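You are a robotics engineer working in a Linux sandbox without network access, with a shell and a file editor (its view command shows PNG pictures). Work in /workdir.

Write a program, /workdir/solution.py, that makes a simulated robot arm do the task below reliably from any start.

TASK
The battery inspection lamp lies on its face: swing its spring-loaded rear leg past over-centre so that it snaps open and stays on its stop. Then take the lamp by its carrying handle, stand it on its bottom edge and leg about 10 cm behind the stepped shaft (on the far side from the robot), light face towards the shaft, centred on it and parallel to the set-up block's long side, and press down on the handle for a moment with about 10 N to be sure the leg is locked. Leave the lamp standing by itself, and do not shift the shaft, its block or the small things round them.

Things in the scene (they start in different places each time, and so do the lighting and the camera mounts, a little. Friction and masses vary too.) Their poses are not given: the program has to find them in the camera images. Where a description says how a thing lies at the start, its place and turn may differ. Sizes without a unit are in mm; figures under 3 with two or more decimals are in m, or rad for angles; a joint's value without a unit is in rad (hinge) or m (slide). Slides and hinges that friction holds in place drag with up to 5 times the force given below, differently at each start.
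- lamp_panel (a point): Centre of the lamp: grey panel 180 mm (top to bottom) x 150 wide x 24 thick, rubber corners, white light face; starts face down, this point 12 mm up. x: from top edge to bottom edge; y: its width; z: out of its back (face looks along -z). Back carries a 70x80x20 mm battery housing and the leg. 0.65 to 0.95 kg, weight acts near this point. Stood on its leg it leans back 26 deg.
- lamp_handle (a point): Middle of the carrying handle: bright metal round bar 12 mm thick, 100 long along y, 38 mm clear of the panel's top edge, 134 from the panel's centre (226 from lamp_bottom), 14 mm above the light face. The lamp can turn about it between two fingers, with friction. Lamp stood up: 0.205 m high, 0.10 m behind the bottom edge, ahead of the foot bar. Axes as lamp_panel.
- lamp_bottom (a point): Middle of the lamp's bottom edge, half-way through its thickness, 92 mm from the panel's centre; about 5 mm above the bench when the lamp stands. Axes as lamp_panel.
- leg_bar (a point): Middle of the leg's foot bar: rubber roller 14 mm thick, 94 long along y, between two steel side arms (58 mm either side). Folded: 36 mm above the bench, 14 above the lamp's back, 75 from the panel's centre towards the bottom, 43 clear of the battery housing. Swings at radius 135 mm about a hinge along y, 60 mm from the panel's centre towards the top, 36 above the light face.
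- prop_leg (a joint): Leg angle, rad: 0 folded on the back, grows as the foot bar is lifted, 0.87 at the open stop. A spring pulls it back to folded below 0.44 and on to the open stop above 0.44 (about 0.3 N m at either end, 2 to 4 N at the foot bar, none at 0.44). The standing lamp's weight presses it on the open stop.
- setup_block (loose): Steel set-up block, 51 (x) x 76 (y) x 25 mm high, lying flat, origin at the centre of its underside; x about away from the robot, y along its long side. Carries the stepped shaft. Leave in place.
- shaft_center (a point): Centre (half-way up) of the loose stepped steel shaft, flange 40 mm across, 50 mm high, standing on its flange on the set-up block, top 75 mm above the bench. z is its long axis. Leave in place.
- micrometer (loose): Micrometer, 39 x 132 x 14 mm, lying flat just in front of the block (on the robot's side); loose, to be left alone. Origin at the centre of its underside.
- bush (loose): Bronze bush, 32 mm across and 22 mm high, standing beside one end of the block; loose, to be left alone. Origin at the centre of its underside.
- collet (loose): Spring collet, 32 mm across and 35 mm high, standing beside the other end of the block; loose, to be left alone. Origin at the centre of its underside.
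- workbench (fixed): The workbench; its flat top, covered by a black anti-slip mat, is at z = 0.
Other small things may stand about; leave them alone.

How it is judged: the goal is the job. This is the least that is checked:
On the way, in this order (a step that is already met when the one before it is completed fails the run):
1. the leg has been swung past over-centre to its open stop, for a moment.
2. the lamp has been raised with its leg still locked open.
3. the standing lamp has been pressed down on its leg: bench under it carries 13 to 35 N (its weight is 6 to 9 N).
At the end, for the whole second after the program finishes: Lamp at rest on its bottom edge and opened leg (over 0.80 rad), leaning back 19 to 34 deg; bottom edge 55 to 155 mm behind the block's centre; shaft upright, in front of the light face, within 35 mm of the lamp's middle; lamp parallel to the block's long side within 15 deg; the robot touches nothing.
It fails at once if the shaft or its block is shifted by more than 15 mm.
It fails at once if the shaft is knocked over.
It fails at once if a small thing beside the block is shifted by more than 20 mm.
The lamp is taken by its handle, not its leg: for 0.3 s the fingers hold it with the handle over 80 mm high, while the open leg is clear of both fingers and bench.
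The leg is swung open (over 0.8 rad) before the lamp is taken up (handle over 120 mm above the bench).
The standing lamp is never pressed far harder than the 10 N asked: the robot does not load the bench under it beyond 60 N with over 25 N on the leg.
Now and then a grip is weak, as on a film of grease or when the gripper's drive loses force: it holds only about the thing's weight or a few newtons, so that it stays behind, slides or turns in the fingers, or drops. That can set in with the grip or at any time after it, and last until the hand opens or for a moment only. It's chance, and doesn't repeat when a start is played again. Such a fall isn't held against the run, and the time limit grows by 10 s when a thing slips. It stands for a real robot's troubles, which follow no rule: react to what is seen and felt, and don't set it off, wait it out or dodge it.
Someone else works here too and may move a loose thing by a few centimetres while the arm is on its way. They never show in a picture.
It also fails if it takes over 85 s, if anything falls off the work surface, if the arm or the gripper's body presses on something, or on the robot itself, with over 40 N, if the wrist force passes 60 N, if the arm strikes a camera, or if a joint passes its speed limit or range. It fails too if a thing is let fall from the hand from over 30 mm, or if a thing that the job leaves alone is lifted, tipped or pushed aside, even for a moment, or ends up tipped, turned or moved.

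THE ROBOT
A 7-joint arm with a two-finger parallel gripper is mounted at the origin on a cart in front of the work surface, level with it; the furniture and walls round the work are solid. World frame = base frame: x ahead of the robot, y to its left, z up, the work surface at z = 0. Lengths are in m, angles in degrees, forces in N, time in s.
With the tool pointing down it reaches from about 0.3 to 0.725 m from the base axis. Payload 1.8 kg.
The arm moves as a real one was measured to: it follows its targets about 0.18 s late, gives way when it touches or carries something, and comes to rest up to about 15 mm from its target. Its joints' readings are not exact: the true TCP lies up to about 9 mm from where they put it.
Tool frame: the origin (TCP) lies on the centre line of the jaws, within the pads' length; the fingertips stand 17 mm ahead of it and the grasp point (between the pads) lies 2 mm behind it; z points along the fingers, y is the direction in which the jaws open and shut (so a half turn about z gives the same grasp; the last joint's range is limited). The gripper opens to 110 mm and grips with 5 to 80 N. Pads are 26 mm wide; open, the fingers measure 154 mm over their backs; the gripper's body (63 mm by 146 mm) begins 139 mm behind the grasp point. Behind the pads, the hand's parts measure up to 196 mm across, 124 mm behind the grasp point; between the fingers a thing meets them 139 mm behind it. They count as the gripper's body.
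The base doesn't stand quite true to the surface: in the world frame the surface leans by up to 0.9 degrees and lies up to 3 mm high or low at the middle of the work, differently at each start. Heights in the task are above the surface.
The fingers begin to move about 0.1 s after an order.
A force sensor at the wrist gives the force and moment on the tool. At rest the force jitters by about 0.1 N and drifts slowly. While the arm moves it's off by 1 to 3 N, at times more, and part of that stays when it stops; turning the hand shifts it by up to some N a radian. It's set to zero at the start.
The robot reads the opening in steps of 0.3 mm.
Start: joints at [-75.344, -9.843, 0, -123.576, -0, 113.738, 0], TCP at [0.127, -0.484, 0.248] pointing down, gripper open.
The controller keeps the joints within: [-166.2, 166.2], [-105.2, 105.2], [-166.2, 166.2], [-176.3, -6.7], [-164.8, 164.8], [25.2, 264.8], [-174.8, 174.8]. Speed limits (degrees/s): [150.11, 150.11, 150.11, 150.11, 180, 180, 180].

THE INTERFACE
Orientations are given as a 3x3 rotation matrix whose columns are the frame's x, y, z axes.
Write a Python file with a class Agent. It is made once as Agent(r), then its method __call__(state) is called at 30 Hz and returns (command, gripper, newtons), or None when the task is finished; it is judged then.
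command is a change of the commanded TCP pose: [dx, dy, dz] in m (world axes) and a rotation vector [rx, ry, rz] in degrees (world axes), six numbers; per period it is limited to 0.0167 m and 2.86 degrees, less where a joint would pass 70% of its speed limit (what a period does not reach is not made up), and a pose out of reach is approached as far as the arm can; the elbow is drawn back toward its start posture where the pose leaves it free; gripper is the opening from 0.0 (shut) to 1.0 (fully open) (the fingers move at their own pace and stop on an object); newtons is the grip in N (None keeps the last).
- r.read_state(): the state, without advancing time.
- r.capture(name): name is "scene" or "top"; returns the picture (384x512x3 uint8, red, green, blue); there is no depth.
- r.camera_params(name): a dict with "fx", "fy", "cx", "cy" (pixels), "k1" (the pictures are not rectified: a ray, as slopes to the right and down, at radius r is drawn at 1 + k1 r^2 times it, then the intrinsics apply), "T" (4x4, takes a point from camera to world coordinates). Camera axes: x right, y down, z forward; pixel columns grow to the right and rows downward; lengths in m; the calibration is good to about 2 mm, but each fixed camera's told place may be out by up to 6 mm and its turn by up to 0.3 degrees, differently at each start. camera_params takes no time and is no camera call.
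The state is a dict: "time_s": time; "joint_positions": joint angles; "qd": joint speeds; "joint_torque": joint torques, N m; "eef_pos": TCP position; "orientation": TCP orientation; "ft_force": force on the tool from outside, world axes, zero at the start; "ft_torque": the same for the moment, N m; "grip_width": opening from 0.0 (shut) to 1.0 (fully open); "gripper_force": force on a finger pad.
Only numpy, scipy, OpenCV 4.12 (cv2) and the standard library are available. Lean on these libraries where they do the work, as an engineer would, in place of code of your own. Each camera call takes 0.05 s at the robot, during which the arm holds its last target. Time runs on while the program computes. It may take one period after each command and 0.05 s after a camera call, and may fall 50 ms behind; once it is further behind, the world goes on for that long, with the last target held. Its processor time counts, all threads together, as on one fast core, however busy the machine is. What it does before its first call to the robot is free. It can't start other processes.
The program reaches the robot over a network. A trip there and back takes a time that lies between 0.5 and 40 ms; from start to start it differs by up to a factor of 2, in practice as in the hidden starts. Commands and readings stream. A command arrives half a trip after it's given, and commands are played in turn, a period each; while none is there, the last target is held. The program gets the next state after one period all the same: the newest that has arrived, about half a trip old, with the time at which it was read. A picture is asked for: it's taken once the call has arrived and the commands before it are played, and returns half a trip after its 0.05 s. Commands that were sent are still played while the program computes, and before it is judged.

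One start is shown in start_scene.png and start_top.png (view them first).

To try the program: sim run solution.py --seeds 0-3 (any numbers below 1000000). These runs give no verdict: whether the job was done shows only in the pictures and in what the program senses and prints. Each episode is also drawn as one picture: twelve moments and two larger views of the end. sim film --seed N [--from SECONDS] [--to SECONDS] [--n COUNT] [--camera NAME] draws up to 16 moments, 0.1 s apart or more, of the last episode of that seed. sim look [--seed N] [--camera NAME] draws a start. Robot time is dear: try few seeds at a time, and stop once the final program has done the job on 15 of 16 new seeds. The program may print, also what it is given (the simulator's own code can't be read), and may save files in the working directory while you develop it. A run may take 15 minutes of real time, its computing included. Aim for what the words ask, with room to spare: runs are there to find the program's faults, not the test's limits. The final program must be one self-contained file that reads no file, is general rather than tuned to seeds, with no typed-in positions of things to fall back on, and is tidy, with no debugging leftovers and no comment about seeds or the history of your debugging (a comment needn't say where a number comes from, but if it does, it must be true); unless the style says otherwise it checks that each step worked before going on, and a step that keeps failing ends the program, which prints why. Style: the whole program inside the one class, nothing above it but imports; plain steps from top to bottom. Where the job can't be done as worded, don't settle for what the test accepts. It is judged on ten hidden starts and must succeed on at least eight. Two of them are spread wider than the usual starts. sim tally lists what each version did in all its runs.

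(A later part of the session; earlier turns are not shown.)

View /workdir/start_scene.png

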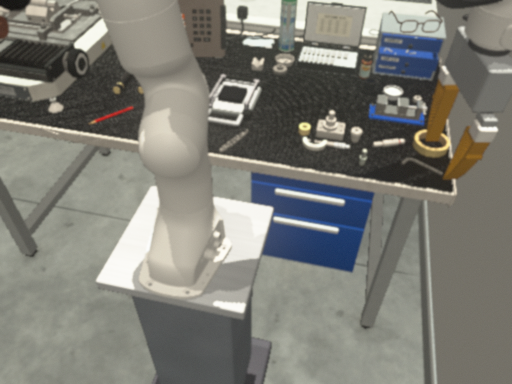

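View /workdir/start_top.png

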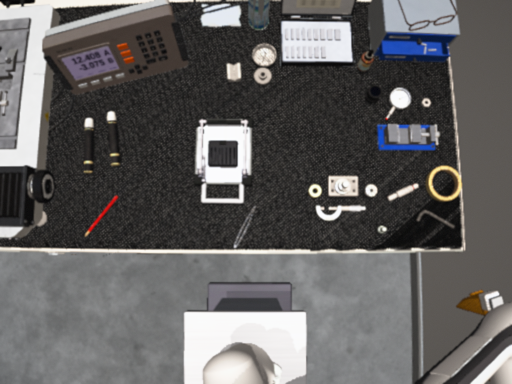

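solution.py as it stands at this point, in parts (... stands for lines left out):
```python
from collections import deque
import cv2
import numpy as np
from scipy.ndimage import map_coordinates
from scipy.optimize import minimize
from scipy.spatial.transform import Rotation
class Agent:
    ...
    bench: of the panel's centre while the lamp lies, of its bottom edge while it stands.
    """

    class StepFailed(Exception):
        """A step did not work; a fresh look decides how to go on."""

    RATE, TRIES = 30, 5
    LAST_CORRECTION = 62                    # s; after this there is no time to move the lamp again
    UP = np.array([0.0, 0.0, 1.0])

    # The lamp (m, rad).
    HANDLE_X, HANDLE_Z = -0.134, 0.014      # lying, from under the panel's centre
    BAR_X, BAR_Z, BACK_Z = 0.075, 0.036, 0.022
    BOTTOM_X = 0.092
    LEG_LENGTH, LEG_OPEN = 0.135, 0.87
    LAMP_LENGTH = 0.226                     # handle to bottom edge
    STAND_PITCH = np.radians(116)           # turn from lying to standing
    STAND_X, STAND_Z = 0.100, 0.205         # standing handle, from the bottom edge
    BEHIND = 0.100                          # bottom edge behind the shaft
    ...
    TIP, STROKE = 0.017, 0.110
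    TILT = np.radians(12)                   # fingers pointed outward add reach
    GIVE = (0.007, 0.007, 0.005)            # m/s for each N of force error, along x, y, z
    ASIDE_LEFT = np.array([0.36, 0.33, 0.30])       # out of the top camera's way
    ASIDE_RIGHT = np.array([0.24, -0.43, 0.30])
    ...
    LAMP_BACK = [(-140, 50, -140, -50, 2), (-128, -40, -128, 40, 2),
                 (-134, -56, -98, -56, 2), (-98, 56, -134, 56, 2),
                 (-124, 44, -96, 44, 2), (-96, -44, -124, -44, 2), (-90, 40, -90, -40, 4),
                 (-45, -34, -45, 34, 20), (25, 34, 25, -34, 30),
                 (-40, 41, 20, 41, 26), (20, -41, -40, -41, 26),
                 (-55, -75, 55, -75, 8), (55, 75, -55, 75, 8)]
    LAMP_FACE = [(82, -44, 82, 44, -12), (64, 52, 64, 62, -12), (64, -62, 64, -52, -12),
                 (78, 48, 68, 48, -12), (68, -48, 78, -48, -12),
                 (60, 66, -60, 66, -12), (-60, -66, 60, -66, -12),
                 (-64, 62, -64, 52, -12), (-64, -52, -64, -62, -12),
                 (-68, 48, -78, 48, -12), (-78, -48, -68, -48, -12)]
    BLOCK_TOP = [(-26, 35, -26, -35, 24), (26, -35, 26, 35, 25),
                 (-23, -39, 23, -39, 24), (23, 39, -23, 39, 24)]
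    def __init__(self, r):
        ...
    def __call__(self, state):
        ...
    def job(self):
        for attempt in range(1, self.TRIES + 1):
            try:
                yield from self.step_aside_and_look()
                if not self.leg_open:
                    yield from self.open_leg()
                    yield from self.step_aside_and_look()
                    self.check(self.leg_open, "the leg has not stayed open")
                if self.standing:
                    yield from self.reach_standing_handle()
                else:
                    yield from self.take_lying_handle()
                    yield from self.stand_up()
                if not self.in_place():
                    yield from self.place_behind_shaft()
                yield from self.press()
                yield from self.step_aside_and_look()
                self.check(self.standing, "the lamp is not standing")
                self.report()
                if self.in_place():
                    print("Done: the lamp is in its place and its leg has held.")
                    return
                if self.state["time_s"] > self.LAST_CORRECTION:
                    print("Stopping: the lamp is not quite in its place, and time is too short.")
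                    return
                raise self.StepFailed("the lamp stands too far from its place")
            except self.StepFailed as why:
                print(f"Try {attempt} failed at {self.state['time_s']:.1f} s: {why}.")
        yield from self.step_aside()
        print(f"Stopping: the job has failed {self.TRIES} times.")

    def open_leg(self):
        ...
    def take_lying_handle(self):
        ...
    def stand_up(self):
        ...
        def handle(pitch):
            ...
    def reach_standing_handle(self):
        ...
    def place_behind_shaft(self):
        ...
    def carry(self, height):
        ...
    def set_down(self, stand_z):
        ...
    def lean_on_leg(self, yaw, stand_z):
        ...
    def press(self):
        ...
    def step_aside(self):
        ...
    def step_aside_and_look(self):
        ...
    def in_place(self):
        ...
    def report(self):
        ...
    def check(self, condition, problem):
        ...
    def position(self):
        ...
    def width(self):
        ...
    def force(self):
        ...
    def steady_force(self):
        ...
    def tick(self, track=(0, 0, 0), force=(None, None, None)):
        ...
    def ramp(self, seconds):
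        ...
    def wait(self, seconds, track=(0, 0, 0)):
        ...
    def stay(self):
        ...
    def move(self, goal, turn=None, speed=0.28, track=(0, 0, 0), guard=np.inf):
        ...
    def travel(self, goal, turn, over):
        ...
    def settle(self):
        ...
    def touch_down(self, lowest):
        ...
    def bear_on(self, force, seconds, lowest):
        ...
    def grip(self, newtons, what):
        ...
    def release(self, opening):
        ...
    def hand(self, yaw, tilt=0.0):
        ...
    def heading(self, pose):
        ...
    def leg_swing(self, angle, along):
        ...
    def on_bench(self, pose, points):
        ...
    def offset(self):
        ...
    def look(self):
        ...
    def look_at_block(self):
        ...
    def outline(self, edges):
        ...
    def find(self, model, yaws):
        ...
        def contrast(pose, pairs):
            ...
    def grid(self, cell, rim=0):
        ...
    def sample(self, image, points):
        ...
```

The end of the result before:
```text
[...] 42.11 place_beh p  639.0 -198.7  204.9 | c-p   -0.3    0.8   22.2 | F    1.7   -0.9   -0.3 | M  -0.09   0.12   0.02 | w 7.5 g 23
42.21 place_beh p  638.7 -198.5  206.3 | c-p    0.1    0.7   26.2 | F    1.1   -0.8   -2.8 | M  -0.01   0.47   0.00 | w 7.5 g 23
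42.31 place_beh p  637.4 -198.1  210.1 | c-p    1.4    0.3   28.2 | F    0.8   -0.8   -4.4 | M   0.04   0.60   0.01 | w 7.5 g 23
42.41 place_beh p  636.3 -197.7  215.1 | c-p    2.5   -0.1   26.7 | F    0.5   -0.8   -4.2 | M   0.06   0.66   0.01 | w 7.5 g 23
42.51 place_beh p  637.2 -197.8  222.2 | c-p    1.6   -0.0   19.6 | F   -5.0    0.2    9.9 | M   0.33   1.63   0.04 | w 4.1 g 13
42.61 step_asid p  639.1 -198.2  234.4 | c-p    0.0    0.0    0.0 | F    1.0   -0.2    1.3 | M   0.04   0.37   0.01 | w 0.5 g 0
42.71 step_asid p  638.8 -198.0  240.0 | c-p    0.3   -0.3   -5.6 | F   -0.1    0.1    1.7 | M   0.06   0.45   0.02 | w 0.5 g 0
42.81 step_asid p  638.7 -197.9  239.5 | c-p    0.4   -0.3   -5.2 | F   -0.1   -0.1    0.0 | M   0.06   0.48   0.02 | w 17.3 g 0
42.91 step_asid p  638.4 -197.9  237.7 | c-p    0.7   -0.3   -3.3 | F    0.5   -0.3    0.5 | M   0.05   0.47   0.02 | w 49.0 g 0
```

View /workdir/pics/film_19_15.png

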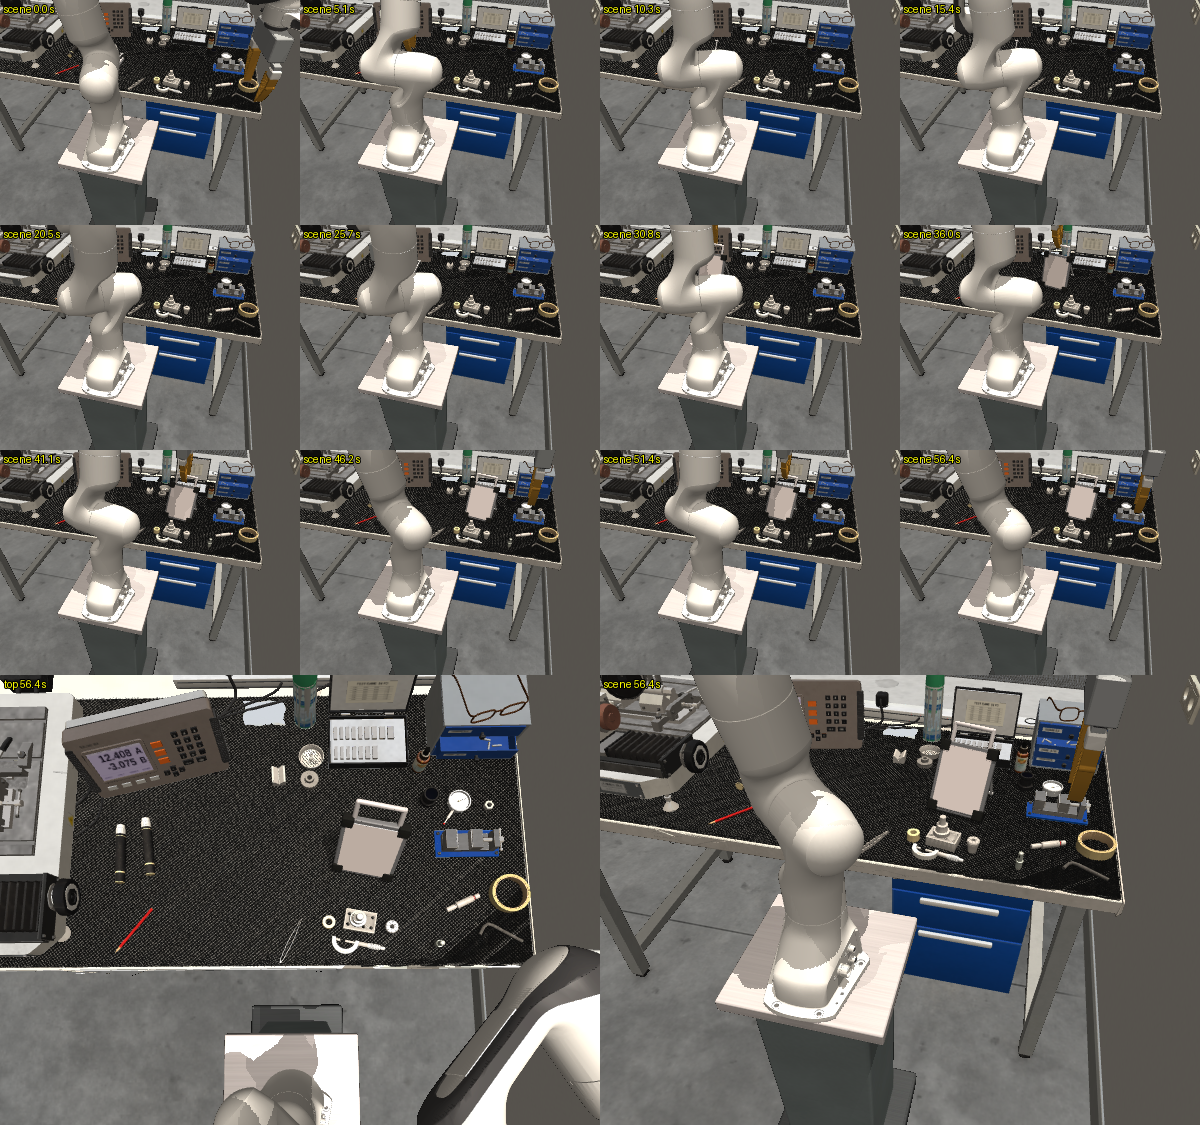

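```bash
cd /workdir; python3 - <<'E'
s=open('solution.py').read()
def rep(a,b):
    global s
    assert s.count(a)==1,a
    s=s.replace(a,b)
rep("LAST_CORRECTION = 62 ","LAST_CORRECTION = 58 ")
rep('''                print(f"Try {attempt} failed at {self.state['time_s']:.1f} s: {why}.")
''','''                problem = why
                print(f"Try {attempt} failed at {self.state['time_s']:.1f} s: {problem}.")
''')
rep('''print(f"Stopping: the job has failed {self.TRIES} times.")''','''print(f"Stopping after {self.TRIES} tries: {problem}.")''')
open('solution.py','w').write(s)
E
cat solution.py; awk 'length>105' solution.py
```

```bash
cd /workdir; sim run solution.py --seeds 100-107
```

```text
from collections import deque

import cv2
import numpy as np
from scipy.ndimage import map_coordinates
from scipy.optimize import minimize
from scipy.spatial.transform import Rotation


class Agent:
    """Opens the lamp's leg, stands the lamp behind the shaft and presses it down.

    The steps are generators that yield one command a period. A pose is (x, y, yaw) on the
    bench: of the panel's centre while the lamp lies, of its bottom edge while it stands.
    """

    class StepFailed(Exception):
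        """A step did not work; a fresh look decides how to go on."""

    RATE, TRIES = 30, 5
    LAST_CORRECTION = 58                    # s; after this there is no time to move the lamp again
    UP = np.array([0.0, 0.0, 1.0])

    # The lamp (m, rad).
    HANDLE_X, HANDLE_Z = -0.134, 0.014      # lying, from under the panel's centre
    BAR_X, BAR_Z, BACK_Z = 0.075, 0.036, 0.022
    BOTTOM_X = 0.092
    LEG_LENGTH, LEG_OPEN = 0.135, 0.87
    LAMP_LENGTH = 0.226                     # handle to bottom edge
    STAND_PITCH = np.radians(116)           # turn from lying to standing
    STAND_X, STAND_Z = 0.100, 0.205         # standing handle, from the bottom edge
    BEHIND = 0.100                          # bottom edge behind the shaft

    # The hand (m, rad).
    TIP, STROKE = 0.017, 0.110
    TILT = np.radians(12)                   # fingers pointed outward add reach
    GIVE = (0.007, 0.007, 0.005)            # m/s for each N of force error, along x, y, z
    ASIDE_LEFT = np.array([0.36, 0.33, 0.30])       # out of the top camera's way
    ASIDE_RIGHT = np.array([0.24, -0.43, 0.30])

    # Outlines (mm): edges x0, y0, x1, y1, z in the thing's frame, bright side on their left.
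    LAMP_BACK = [(-140, 50, -140, -50, 2), (-128, -40, -128, 40, 2),
                 (-134, -56, -98, -56, 2), (-98, 56, -134, 56, 2),
                 (-124, 44, -96, 44, 2), (-96, -44, -124, -44, 2), (-90, 40, -90, -40, 4),
                 (-45, -34, -45, 34, 20), (25, 34, 25, -34, 30),
                 (-40, 41, 20, 41, 26), (20, -41, -40, -41, 26),
                 (-55, -75, 55, -75, 8), (55, 75, -55, 75, 8)]
    LAMP_FACE = [(82, -44, 82, 44, -12), (64, 52, 64, 62, -12), (64, -62, 64, -52, -12),
                 (78, 48, 68, 48, -12), (68, -48, 78, -48, -12),
                 (60, 66, -60, 66, -12), (-60, -66, 60, -66, -12),
                 (-64, 62, -64, 52, -12), (-64, -52, -64, -62, -12),
                 (-68, 48, -78, 48, -12), (-78, -48, -68, -48, -12)]
    BLOCK_TOP = [(-26, 35, -26, -35, 24), (26, -35, 26, 35, 25),
                 (-23, -39, 23, -39, 24), (23, 39, -23, 39, 24)]

    def __init__(self, r):
        self.robot = r
        self.camera = r.camera_params("top")
        self.lying_model = self.outline(self.LAMP_BACK) + 0.012 * self.UP
        face = self.outline(self.LAMP_FACE) - [self.BOTTOM_X, 0, 0]
        pitch = Rotation.from_euler("y", self.STAND_PITCH).as_matrix()
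        self.standing_model = face @ pitch.T + 0.005 * self.UP
        self.block_model = self.outline(self.BLOCK_TOP)

        self.state = r.read_state()
        self.ref = self.state["eef_pos"].copy()     # where the TCP should be
        self.bias = np.zeros(3)                     # added to it against sag and friction
        self.turn = Rotation.from_matrix(self.state["orientation"])
        self.sent = self.ref.copy(), self.turn
        self.trail = deque([self.ref.copy()], maxlen=7)     # the arm follows this much later
        self.forces = deque(maxlen=6)
        self.force_zero = np.zeros(3)
        self.opening, self.newtons, self.holding = self.STROKE, 20, False
        self.load = 0                               # the lamp's weight while it is carried
        self.bench_z = 0.0                          # as the arm reads it; found by touch
        self.sag = 0.007                            # how much too far back the carried lamp lands
        self.aside = True                           # the hand is out of the top camera's way
        self.shaft = self.lamp = None               # poses
        self.standing = self.leg_open = False
        self.bright = None                          # the last top picture, mat 0, white things 1
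        self.steps = self.job()

    def __call__(self, state):
        self.state = state
        self.forces.append(state["ft_force"])
        return next(self.steps, None)

    # ------------------------------------------------------------------ the job

    def job(self):
        for attempt in range(1, self.TRIES + 1):
            try:
                yield from self.step_aside_and_look()
                if not self.leg_open:
                    yield from self.open_leg()
                    yield from self.step_aside_and_look()
                    self.check(self.leg_open, "the leg has not stayed open")
                if self.standing:
                    yield from self.reach_standing_handle()
                else:
                    yield from self.take_lying_handle()
                    yield from self.stand_up()
                if not self.in_place():
                    yield from self.place_behind_shaft()
                yield from self.press()
                yield from self.step_aside_and_look()
                self.check(self.standing, "the lamp is not standing")
                self.report()
                if self.in_place():
                    print("Done: the lamp is in its place and its leg has held.")
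                    return
                if self.state["time_s"] > self.LAST_CORRECTION:
                    print("Stopping: the lamp is not quite in its place, and time is too short.")
                    return
                raise self.StepFailed("the lamp stands too far from its place")
            except self.StepFailed as why:
                problem = why
                print(f"Try {attempt} failed at {self.state['time_s']:.1f} s: {problem}.")
        yield from self.step_aside()
        print(f"Stopping after {self.TRIES} tries: {problem}.")

    def open_leg(self):
        """Pinch the foot bar, lift it well past over-centre and let it snap on to the stop."""
        along = self.heading(self.lamp)
        above = self.on_bench(self.lamp, [self.BAR_X, 0, self.BAR_Z + self.TIP + 0.024])
        self.opening = 0.044
        yield from self.travel(above, self.hand(self.lamp[2]), over=0.16)
        yield from self.touch_down(lowest=self.BACK_Z + self.TIP - 0.015)
        yield from self.grip(15, "foot bar")
        start = self.ref.copy()
        for u in self.ramp(1.6):
            self.ref = start + self.leg_swing(0.74 * u, along)
            yield from self.tick()
        yield from self.wait(0.3)
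        yield from self.release(0.075)

    def take_lying_handle(self):
        """Grip the handle with the fingertips on the bench, as deep as it can be had."""
        above = self.on_bench(self.lamp, [self.HANDLE_X, 0, self.HANDLE_Z + self.TIP + 0.024])
        self.opening = 0.042
        yield from self.travel(above, self.hand(self.lamp[2]), over=0.22)
        touched = yield from self.touch_down(lowest=self.TIP - 0.013)
        tips_z = self.position[2] - self.TIP
        self.check(tips_z < 0.017, "a finger came down on the lamp")
        yield from self.grip(40, "handle")
        if touched:
            self.bench_z = tips_z

    def stand_up(self):
        """Raise the lamp on its bottom edge, drawing it within reach, and lean it on its leg."""
        along, yaw, length = self.heading(self.lamp), self.lamp[2], self.LAMP_LENGTH
        edge = self.ref + length * along
        draw = max(np.linalg.norm((edge + self.STAND_X * along)[:2]) - 0.65, 0)
        halfway, nearly = np.radians(50), self.STAND_PITCH - np.radians(3)

        def handle(pitch):
            return edge - length * np.cos(pitch) * along + length * np.sin(pitch) * self.UP

        for u in self.ramp(2.3):
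            self.ref = handle(halfway * u) - draw * u * u * along
            yield from self.tick(track=(1, 1, 1))
        # Over the top a little downward force keeps the edge planted and the bar in the pads.
        edge = edge - draw * along
        lifting_bias, top = self.bias[2], 0.0
        for u in self.ramp(3.0):
            self.ref = handle(halfway + u * (nearly - halfway))
            self.turn = self.hand(yaw, self.TILT * u)
            yield from self.tick(track=(1, 0, 0), force=(None, None, min(14 * u - 3, 3)))
            self.bias[2] = np.clip(self.bias[2], lifting_bias - 0.035, lifting_bias + 0.005)
            top = max(top, self.position[2])
        yield from self.lean_on_leg(yaw, stand_z=top - (length - self.STAND_Z))
        deep = np.append(self.ref[:2], self.bench_z + self.STAND_Z + 0.002)
        yield from self.move(deep, speed=0.03)
        self.look_at_block()

    def reach_standing_handle(self):
        handle = self.on_bench(self.lamp, [self.STAND_X, 0, self.bench_z + self.STAND_Z + 0.002])
        turn = self.hand(self.lamp[2], self.TILT)
        self.opening = 0.056
        yield from self.travel(handle - turn.apply([0, 0, 0.045]), turn, over=0.28)
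        yield from self.move(handle, speed=0.05, track=(1, 1, 0), guard=6)

    def place_behind_shaft(self):
        """The lamp sags in the fingers and lands too far back; if by much, allow for it and repeat."""
        for _ in range(3):
            yield from self.settle()
            yield from self.grip(30, "handle")
            stand_z = self.position[2]
            yield from self.carry(stand_z + 0.018)
            yield from self.set_down(stand_z)
            yield from self.lean_on_leg(self.shaft[2], stand_z)
            yield from self.move(np.append(self.ref[:2], stand_z - 0.002))
            # The allowance is capped so that a lamp that does not sag still clears the block.
            sag = np.clip(self.sag + self.offset()[0] - self.BEHIND, -0.010, 0.045)
            if abs(sag - self.sag) < 0.016:
                return
            self.sag = sag
        raise self.StepFailed("the lamp keeps landing away from its place")

    def carry(self, height):
        """Gripped hard, the lamp keeps leaning back; carried low, it lands on its leg if it slips."""
        self.newtons = 80
        yield from self.wait(0.2)
        self.bias[2] += 0.015                       # the arm gives way under the weight
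        yield from self.move(np.append(self.ref[:2], height), speed=0.04)
        yield from self.wait(0.6, track=(0, 0, 1))
        self.check(self.steady_force[2] < -3, "the lamp stayed behind on the bench")
        self.load = -self.steady_force[2]
        behind = self.BEHIND + self.STAND_X - self.sag
        turn = self.hand(self.shaft[2], self.TILT)
        depth, side, _ = self.offset()
        beside = min(abs(side), 0.18)               # from here on it passes the small things
        if beside > 0.05 and (self.BEHIND - depth) * beside / abs(side) > 0.015:
            corner = [behind - 0.005, np.copysign(beside, side), height]
            yield from self.move(self.on_bench(self.shaft, corner), turn, 0.11, track=(0, 0, 1))
        yield from self.move(self.on_bench(self.shaft, [behind, 0, height]), turn, 0.11, track=(0, 0, 1))
        yield from self.wait(0.7, track=(1, 1, 1))
        self.force_zero[:2] += self.steady_force[:2]        # hanging, it pulls straight down
        self.load = 0

    def set_down(self, stand_z):
        for _ in range(3 * self.RATE):
            yield from self.tick(force=(None, None, 3))
            self.check(self.position[2] > stand_z - 0.020, "the handle gave way under the fingers")
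            if self.force[2] > -2.5:
                self.newtons = 40
                return
        raise self.StepFailed("the lamp has not come down on the bench")

    def lean_on_leg(self, yaw, stand_z):
        """With the bottom edge on the bench, lean the lamp back until its leg carries it; let go."""
        along, speed = self.heading((0, 0, yaw)), 0.04
        for _ in range(round(self.STAND_X / speed * self.RATE)):
            if self.position[2] < stand_z + 0.008 or self.steady_force @ along < -4.5:
                break
            self.ref += speed / self.RATE * along
            yield from self.tick(force=(None, None, 3))
        yield from self.bear_on(4 * self.UP - 1.5 * along, 0.2, lowest=stand_z - 0.020)
        yield from self.release(0.044)
        self.stay()
        self.lamp = np.append((self.ref - self.STAND_X * along)[:2], yaw)

    def press(self):
        """With a fresh grip and a fresh force zero, press the handle down with 10 N."""
        yield from self.settle()
        yield from self.grip(40, "handle")
        yield from self.bear_on(10 * self.UP, 0.8, lowest=self.position[2] - 0.014)
        for _ in range(round(0.6 * self.RATE)):
            yield from self.tick(force=(0, 0, -1))
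        yield from self.release(0.056)

    def step_aside(self):
        """Let go, back out along the fingers and clear the top camera's view."""
        if self.aside:
            return
        self.stay()
        if self.opening < 0.03:
            yield from self.release(0.056)
        yield from self.move(self.ref - self.turn.apply([0, 0, max(0.06, 0.20 - self.ref[2])]))
        yield from self.move(self.ASIDE_LEFT if self.ref[1] > -0.05 else self.ASIDE_RIGHT, self.hand(0))
        yield from self.wait(0.25)
        self.aside = True

    def step_aside_and_look(self):
        yield from self.step_aside()
        self.look()

    def in_place(self):
        depth, side, yaw = self.offset()
        return abs(depth - self.BEHIND) < 0.028 and abs(side) < 0.022 and abs(yaw) < np.radians(9)

    def report(self):
        depth, side, yaw = self.offset()
        print(f"The lamp stands {depth * 1e3:.0f} mm behind the shaft, {side * 1e3:.0f} mm off "
              f"centre and {np.degrees(yaw):.1f} deg off parallel.")

    def check(self, condition, problem):
        if not condition:
            raise self.StepFailed(problem)

    # ------------------------------------------------------------------ moving and feeling

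    @property
    def position(self):
        return self.state["eef_pos"].copy()

    @property
    def width(self):
        return self.state["grip_width"] * self.STROKE

    @property
    def force(self):
        return np.mean(list(self.forces)[-2:], axis=0) - self.force_zero

    @property
    def steady_force(self):
        return np.mean(self.forces, axis=0) - self.force_zero

    def tick(self, track=(0, 0, 0), force=(None, None, None)):
        """One period. Each world axis may correct its position (track) or seek a force (N)."""
        if self.holding:
            self.check(self.width > 0.001, "the lamp slipped out of the fingers")
            self.check(np.linalg.norm(self.force) < 30, "the lamp is jammed")
        if self.load:
            self.check(-self.steady_force[2] > self.load / 2, "the lamp has sunk on to the bench")
        self.trail.append(self.ref.copy())
        self.bias += 0.06 * np.array(track) * (self.trail[0] - self.position)
        for axis, wanted in enumerate(force):
            if wanted is not None:
                speed = self.GIVE[axis] * (self.force[axis] - wanted)
                self.bias[axis] += np.clip(speed, -0.04, 0.04) / self.RATE
        step = self.ref + self.bias - self.sent[0]
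        step *= min(1, 0.016 / max(np.linalg.norm(step), 1e-9))
        spin = (self.turn * self.sent[1].inv()).as_rotvec(degrees=True)
        self.sent = self.sent[0] + step, self.turn
        yield np.append(step, spin), self.opening / self.STROKE, self.newtons

    def ramp(self, seconds):
        """From 0 to 1 with a soft start and stop, one value a period."""
        n = int(np.ceil(seconds * self.RATE))
        return (1 - np.cos(np.pi * np.arange(1, n + 1) / n)) / 2

    def wait(self, seconds, track=(0, 0, 0)):
        for _ in range(round(seconds * self.RATE)):
            yield from self.tick(track)

    def stay(self):
        """Make the place where the hand now is its target."""
        self.ref, self.bias = self.position, np.zeros(3)
        self.trail.extend([self.position] * self.trail.maxlen)

    def move(self, goal, turn=None, speed=0.28, track=(0, 0, 0), guard=np.inf):
        start, first = self.ref.copy(), self.turn
        spin = ((first if turn is None else turn) * first.inv()).as_rotvec()
        seconds = max(np.linalg.norm(goal - start) / speed, np.linalg.norm(spin) / 0.5, 0.4)
        for u in self.ramp(seconds):
            self.ref = start + u * (goal - start)
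            self.turn = Rotation.from_rotvec(u * spin) * first
            yield from self.tick(track)
            self.check(self.force[2] < guard, "the fingers met something on the way down")

    def travel(self, goal, turn, over):
        """Go across at a safe height, then down to the goal."""
        self.aside = False
        yield from self.move(np.append(goal[:2], over), turn)
        yield from self.move(goal, speed=0.2)
        yield from self.settle()

    def settle(self):
        """Work off the arm's resting error, then take the force reading as zero."""
        yield from self.wait(0.3, track=(1, 1, 1))
        for _ in range(self.RATE):
            if np.abs(self.ref - self.position).max() < 0.003:
                break
            yield from self.tick(track=(1, 1, 1))
        self.force_zero = np.mean(self.forces, axis=0)

    def touch_down(self, lowest):
        """Sink until the fingertips touch, and rest them there lightly. Tells whether they did."""
        touched = False
        while not touched and self.position[2] > lowest and self.ref[2] > lowest - 0.025:
            self.ref[2] -= 0.03 / self.RATE
            yield from self.tick(track=(1, 1, 0))
            touched = self.force[2] > 3.5
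        self.ref[2] = self.position[2]
        self.bias[2] -= 0.003
        yield from self.wait(0.2)
        return touched

    def bear_on(self, force, seconds, lowest):
        """Follow the lamp until it has pushed back with this force for a time."""
        held = 0
        for _ in range(round((seconds + 5) * self.RATE)):
            yield from self.tick(force=force)
            self.check(self.position[2] > lowest, "the handle gave way under the fingers")
            if np.abs(self.steady_force - force).max() < 1.5:
                held += 1
            if held >= seconds * self.RATE:
                return
        raise self.StepFailed("the lamp did not come to rest on its leg")

    def grip(self, newtons, what):
        self.opening, self.newtons = 0.0, newtons
        yield from self.wait(0.55)
        self.check(0.003 < self.width < 0.017, f"the fingers missed the {what}")
        self.holding = True

    def release(self, opening):
        self.opening, self.holding, self.load = opening, False, 0
        yield from self.wait(0.45)

    # ------------------------------------------------------------------ geometry

    def hand(self, yaw, tilt=0.0):
        """Fingers down, jaws closing along the yaw, fingertips tilted away from the robot."""
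        down = Rotation.from_matrix([[0, -1, 0], [-1, 0, 0], [0, 0, -1]])
        return Rotation.from_euler("yz", [-tilt, yaw]) * down

    def heading(self, pose):
        return np.array([np.cos(pose[2]), np.sin(pose[2]), 0.0])

    def leg_swing(self, angle, along):
        """The foot bar's way from folded to this angle."""
        return self.LEG_LENGTH * ((np.cos(angle) - 1) * along + np.sin(angle) * self.UP)

    def on_bench(self, pose, points):
        """Points of a thing's frame, in the world."""
        c, s = np.cos(pose[2]), np.sin(pose[2])
        return np.asarray(points) @ [[c, s, 0], [-s, c, 0], [0, 0, 1]] + [pose[0], pose[1], 0]

    def offset(self):
        """The standing lamp as seen from the shaft: behind it, beside it, and turned."""
        relative = self.lamp - self.shaft
        return self.on_bench((0, 0, -self.shaft[2]), relative)

    # ------------------------------------------------------------------ seeing

    def look(self):
        """Find the shaft and the lamp, and whether the lamp stands and its leg is open."""
        self.look_at_block()
        self.check(self.shaft is not None, "the set-up block is not to be seen")
        yaws = np.radians(np.arange(-60, 61, 5))
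        self.lamp, score = self.find(self.lying_model, yaws)
        self.standing = score < 0.6
        if self.standing:
            self.lamp, score = self.find(self.standing_model, yaws)
            self.check(score > 0.65, "the lamp is seen neither on its face nor on its leg")
            self.leg_open = True
            return
        bar = np.linspace([self.BAR_X, -0.025, self.BAR_Z], [self.BAR_X, 0.025, self.BAR_Z], 11)
        swing = self.leg_swing(self.LEG_OPEN, self.heading(self.lamp))
        folded, opened = (self.sample(self.bright, self.on_bench(self.lamp, bar) + shift).mean()
                          for shift in (0, swing))
        self.leg_open = opened < folded             # the black bar is where it is darker

    def look_at_block(self):
        """Take a picture and, if the block shows in it, update the shaft's place."""
        grey = self.robot.capture("top").astype(np.float32).mean(axis=2)
        mat = float(np.percentile(self.sample(grey, self.grid(0.02)), 35))
        self.bright = np.clip((grey - 1.2 * mat) / (min(4 * mat, 220) - 1.2 * mat), 0, 1)
        block, score = self.find(self.block_model, np.radians(np.arange(-42, 43, 7)))
        if score < 0.85 or (self.shaft is not None and np.hypot(*(block - self.shaft)[:2]) > 0.1):
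            return
        # The flange is a disc a little brighter than the block, somewhere along its long side.
        angles = np.radians(np.r_[40:141:10, 220:321:10])
        ring = np.c_[np.cos(angles), np.sin(angles), 0 * angles]
        centres = np.linspace([0, -0.014, 0.031], [0, 0.014, 0.031], 29)
        inner, outer = (self.sample(grey, self.on_bench(block, centres[:, None] + radius * ring))
                        for radius in (0.0175, 0.022))
        best = np.clip(inner - outer, -15, 15).mean(axis=1).argmax()
        self.shaft = np.append(self.on_bench(block, centres[best])[:2], block[2])

    def outline(self, edges):
        """Pairs of points (m) across the edges: [0] on the bright side, [1] on the dark."""
        pairs = []
        for x0, y0, x1, y1, z in edges:
            run = np.array([x1 - x0, y1 - y0, 0.0])
            left = np.cross(self.UP, run) / np.linalg.norm(run)
            points = np.linspace([x0, y0, z], [x1, y1, z], int(np.linalg.norm(run) / 5) + 1)
            pairs.append([points + 4 * left, points - 4.5 * left])
        return np.concatenate(pairs, axis=1) / 1000

    def find(self, model, yaws):
        """The pose at which an outline has the most contrast, and the share of it that shows.

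        Slides the outline over plan views of the bench, one for each of its heights, then
        refines the best match in the picture itself.
        """
        cell, level, rim = 0.004, 0.012, 42
        places = self.grid(cell)
        rows, columns = places.shape[:2]
        wide = self.grid(cell, rim)
        levels = np.rint(model[0, :, 2] / level).astype(int)
        plans = {k: self.sample(self.bright, wide + k * level * self.UP) for k in set(levels)}
        matches = []
        for yaw in yaws:
            cells = np.rint(self.on_bench((0, 0, yaw), model)[..., :2] / cell).astype(int) + rim
            total = np.zeros((rows, columns), np.float32)
            for k, (i, j), (m, n) in zip(levels, *cells):
                step = plans[k][i:i + rows, j:j + columns] - plans[k][m:m + rows, n:n + columns]
                total += np.minimum(step, 0.5)
            _, peak, _, (column, row) = cv2.minMaxLoc(total)
            matches.append((peak, *places[row, column, :2], yaw))

        def contrast(pose, pairs):
            inside, outside = self.sample(self.bright, self.on_bench(pose, pairs))
            return inside - outside

        narrow = (model + model.mean(axis=0)) / 2       # closer to the edges: a sharper peak
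        simplex = np.array(max(matches)[1:]) + np.vstack([np.zeros(3), np.diag([0.003, 0.003, 0.04])])
        fit = minimize(lambda pose: -contrast(pose, narrow).mean(), simplex[0], method="Nelder-Mead",
                       options=dict(initial_simplex=simplex, xatol=3e-4, fatol=1e-3))
        return fit.x, np.mean(contrast(fit.x, model) > 0.2)

    def grid(self, cell, rim=0):
        """Points on the part of the bench that the arm can reach, and `rim` more cells round it."""
        x = 0.32 + cell * np.arange(-rim, round(0.40 / cell) + rim)
        y = -0.38 + cell * np.arange(-rim, round(0.76 / cell) + rim)
        return np.stack(np.broadcast_arrays(x[:, None], y, 0.0), axis=-1)

    def sample(self, image, points):
        """The top picture's values where these world points are drawn."""
        c = self.camera
        local = (points - c["T"][:3, 3]) @ c["T"][:3, :3]
        slope = local[..., :2] / local[..., 2:]
        slope = slope * (1 + c["k1"] * (slope ** 2).sum(axis=-1, keepdims=True))
        pixels = [slope[..., 1] * c["fy"] + c["cy"], slope[..., 0] * c["fx"] + c["cx"]]
        return map_coordinates(image, pixels, order=1, mode="nearest")
```

```text
seed 100: ran (49.51 s, 1.99 s of it while the program computed)
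  peaks (forces smoothed over 0.04 s; joint_speed as a share of its limit): {'wrist_N': 11.1, 'joint_speed': 0.35}
  printed:
    The lamp stands 90 mm behind the shaft, 3 mm off centre and -0.8 deg off parallel.
    Done: the lamp is in its place and its leg has held.
seed 101: ran (49.12 s, 1.84 s of it while the program computed)
  peaks (forces smoothed over 0.04 s; joint_speed as a share of its limit): {'wrist_N': 12.96, 'joint_speed': 0.35}
  printed:
    The lamp stands 99 mm behind the shaft, -3 mm off centre and 0.6 deg off parallel.
    Done: the lamp is in its place and its leg has held.
seed 102: ran (60.29 s, 2.62 s of it while the program computed)
  peaks (forces smoothed over 0.04 s; joint_speed as a share of its limit): {'wrist_N': 9.54, 'joint_speed': 0.36}; upsets: ['lamp was moved 26 mm at 3.1 s']
  printed:
    Try 1 failed at 7.6 s: the fingers missed the foot bar.
    Try 2 failed at 36.7 s: the lamp has sunk on to the bench.
    Try 3 failed at 43.5 s: the fingers met something on the way down.
    Try 4 failed at 49.8 s: the fingers met something on the way down.
    Try 5 failed at 56.5 s: the fingers met something on the way down.
    Stopping after 5 tries: the fingers met something on the way down.
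seed 103: ran (42.38 s, 1.93 s of it while the program computed)
  peaks (forces smoothed over 0.04 s; joint_speed as a share of its limit): {'wrist_N': 10.16, 'joint_speed': 0.32}; upsets: ['lamp was moved 18 mm at 2.1 s']
  printed:
    The lamp stands 100 mm behind the shaft, 2 mm off centre and 0.1 deg off parallel.
    Done: the lamp is in its place and its leg has held.
seed 104: ran (40.88 s, 0.69 s of it while the program computed)
  peaks (forces smoothed over 0.04 s; joint_speed as a share of its limit): {'wrist_N': 11.31, 'joint_speed': 0.4}
  printed:
    The lamp stands 102 mm behind the shaft, 7 mm off centre and -0.9 deg off parallel.
    Done: the lamp is in its place and its leg has held.
seed 105: ran (41.45 s, 2.11 s of it while the program computed)
  peaks (forces smoothed over 0.04 s; joint_speed as a share of its limit): {'wrist_N': 10.19, 'joint_speed': 0.38}; upsets: ['lamp was moved 29 mm at 4.4 s']
  printed:
    The lamp stands 108 mm behind the shaft, 5 mm off centre and -0.8 deg off parallel.
    Done: the lamp is in its place and its leg has held.
seed 106: ran (47.7 s, 0.69 s of it while the program computed)
  peaks (forces smoothed over 0.04 s; joint_speed as a share of its limit): {'wrist_N': 11.33, 'joint_speed': 0.37}
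  printed:
    Try 1 failed at 34.8 s: the lamp slipped out of the fingers.
    The lamp stands 119 mm behind the shaft, 1 mm off centre and -0.9 deg off parallel.
    Done: the lamp is in its place and its leg has held.
seed 107: ran (39.03 s, 0.4 s of it while the program computed)
  peaks (forces smoothed over 0.04 s; joint_speed as a share of its limit): {'wrist_N': 11.06, 'joint_speed': 0.35}
  printed:
    The lamp stands 105 mm behind the shaft, 11 mm off centre and -0.8 deg off parallel.
    Done: the lamp is in its place and its leg has held.
seed 100 drawn, picture: /workdir/pics/film_28_100.png
seed 101 drawn, picture: /workdir/pics/film_28_101.png
seed 102 drawn, picture: /workdir/pics/film_28_102.png
seed 103 drawn, picture: /workdir/pics/film_28_103.png
seed 104 drawn, picture: /workdir/pics/film_28_104.png
seed 105 drawn, picture: /workdir/pics/film_28_105.png
seed 106 drawn, picture: /workdir/pics/film_28_106.png
seed 107 drawn, picture: /workdir/pics/film_28_107.png
8 run
```

View /workdir/pics/film_28_102.png

```bash
cd /workdir; sim film --seed 102 --from 33 --to 45 --n 16 --camera scene;  sim film --seed 102 --from 36 --to 45 --n 12 --camera top
```

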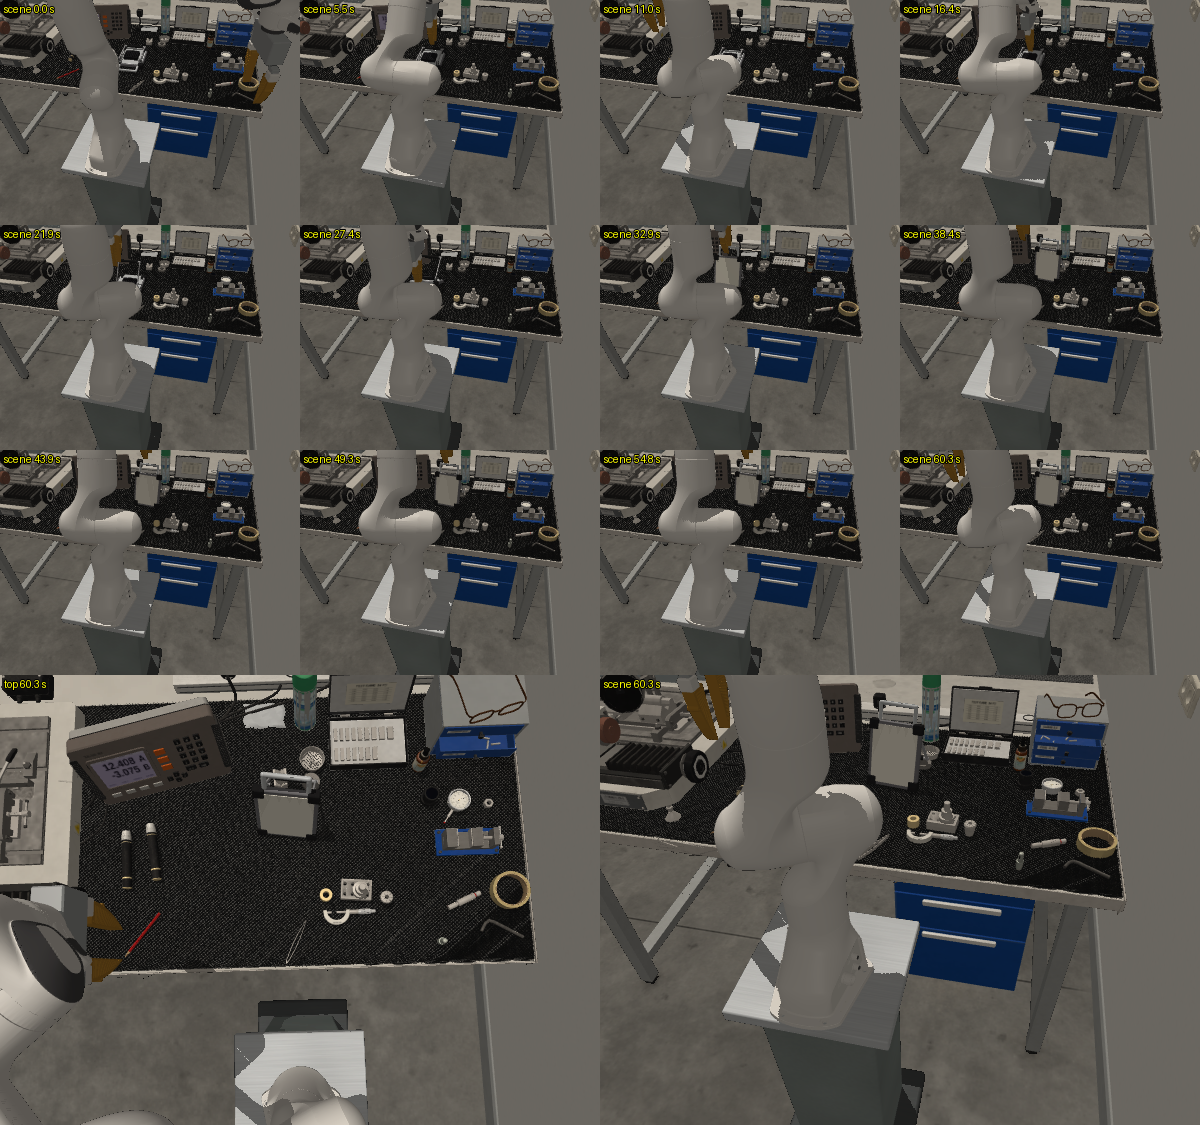

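```text
picture: /workdir/pics/part_2_102.png
picture: /workdir/pics/part_3_102.png
```

View /workdir/pics/part_2_102.png

```bash
cd /workdir; python3 -c "
import cv2
a=cv2.imread('pics/film_28_102.png')
cv2.imwrite('z.png',np.hstack([cv2.resize(a[720:880,210:370],None,fx=5,fy=5,interpolation=cv2.INTER_CUBIC),cv2.resize(a[675:835,820:980],None,fx=5,fy=5,interpolation=cv2.INTER_CUBIC)])) if (np:=__import__('numpy')) else 0"; sim look --seed 102 --camera top
```

View /workdir/z.png

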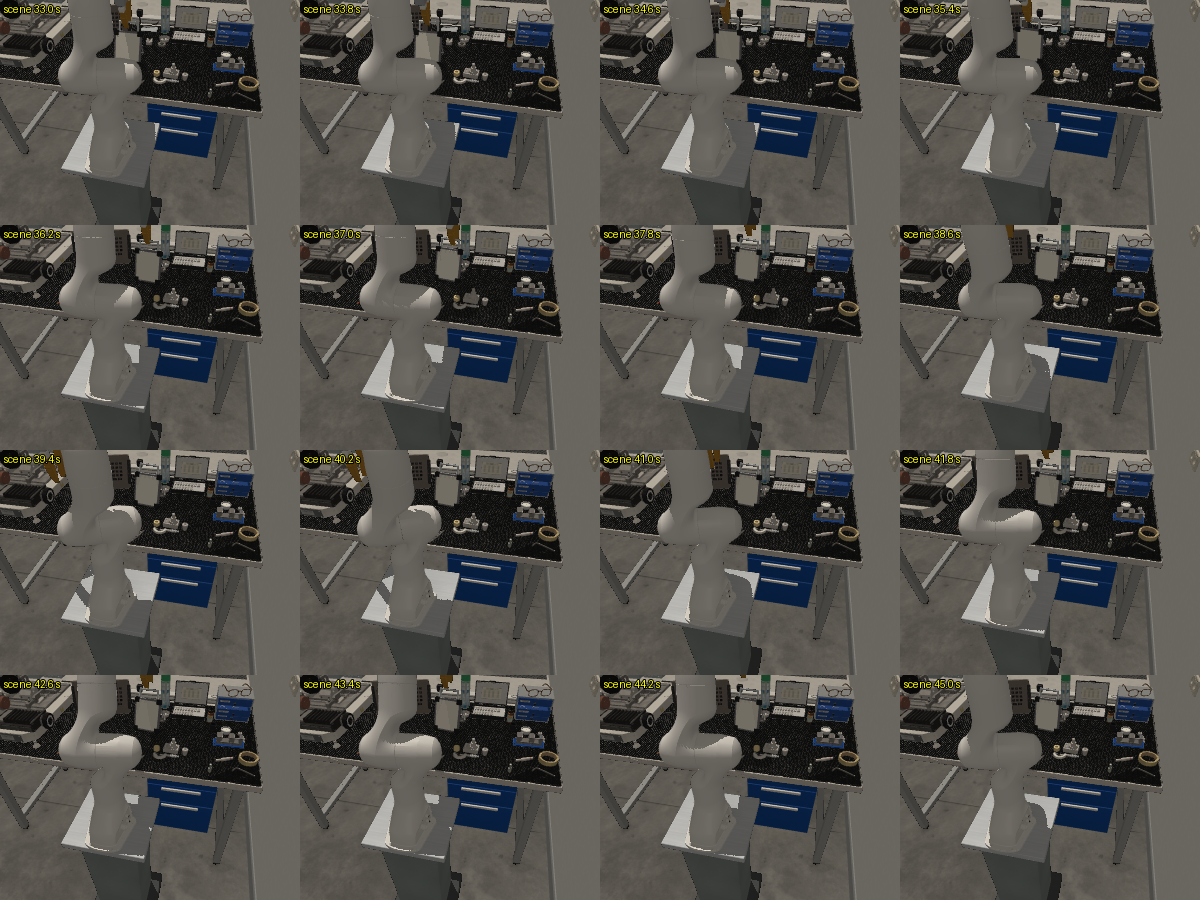

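```text
picture: /workdir/pics/look_12.png
```

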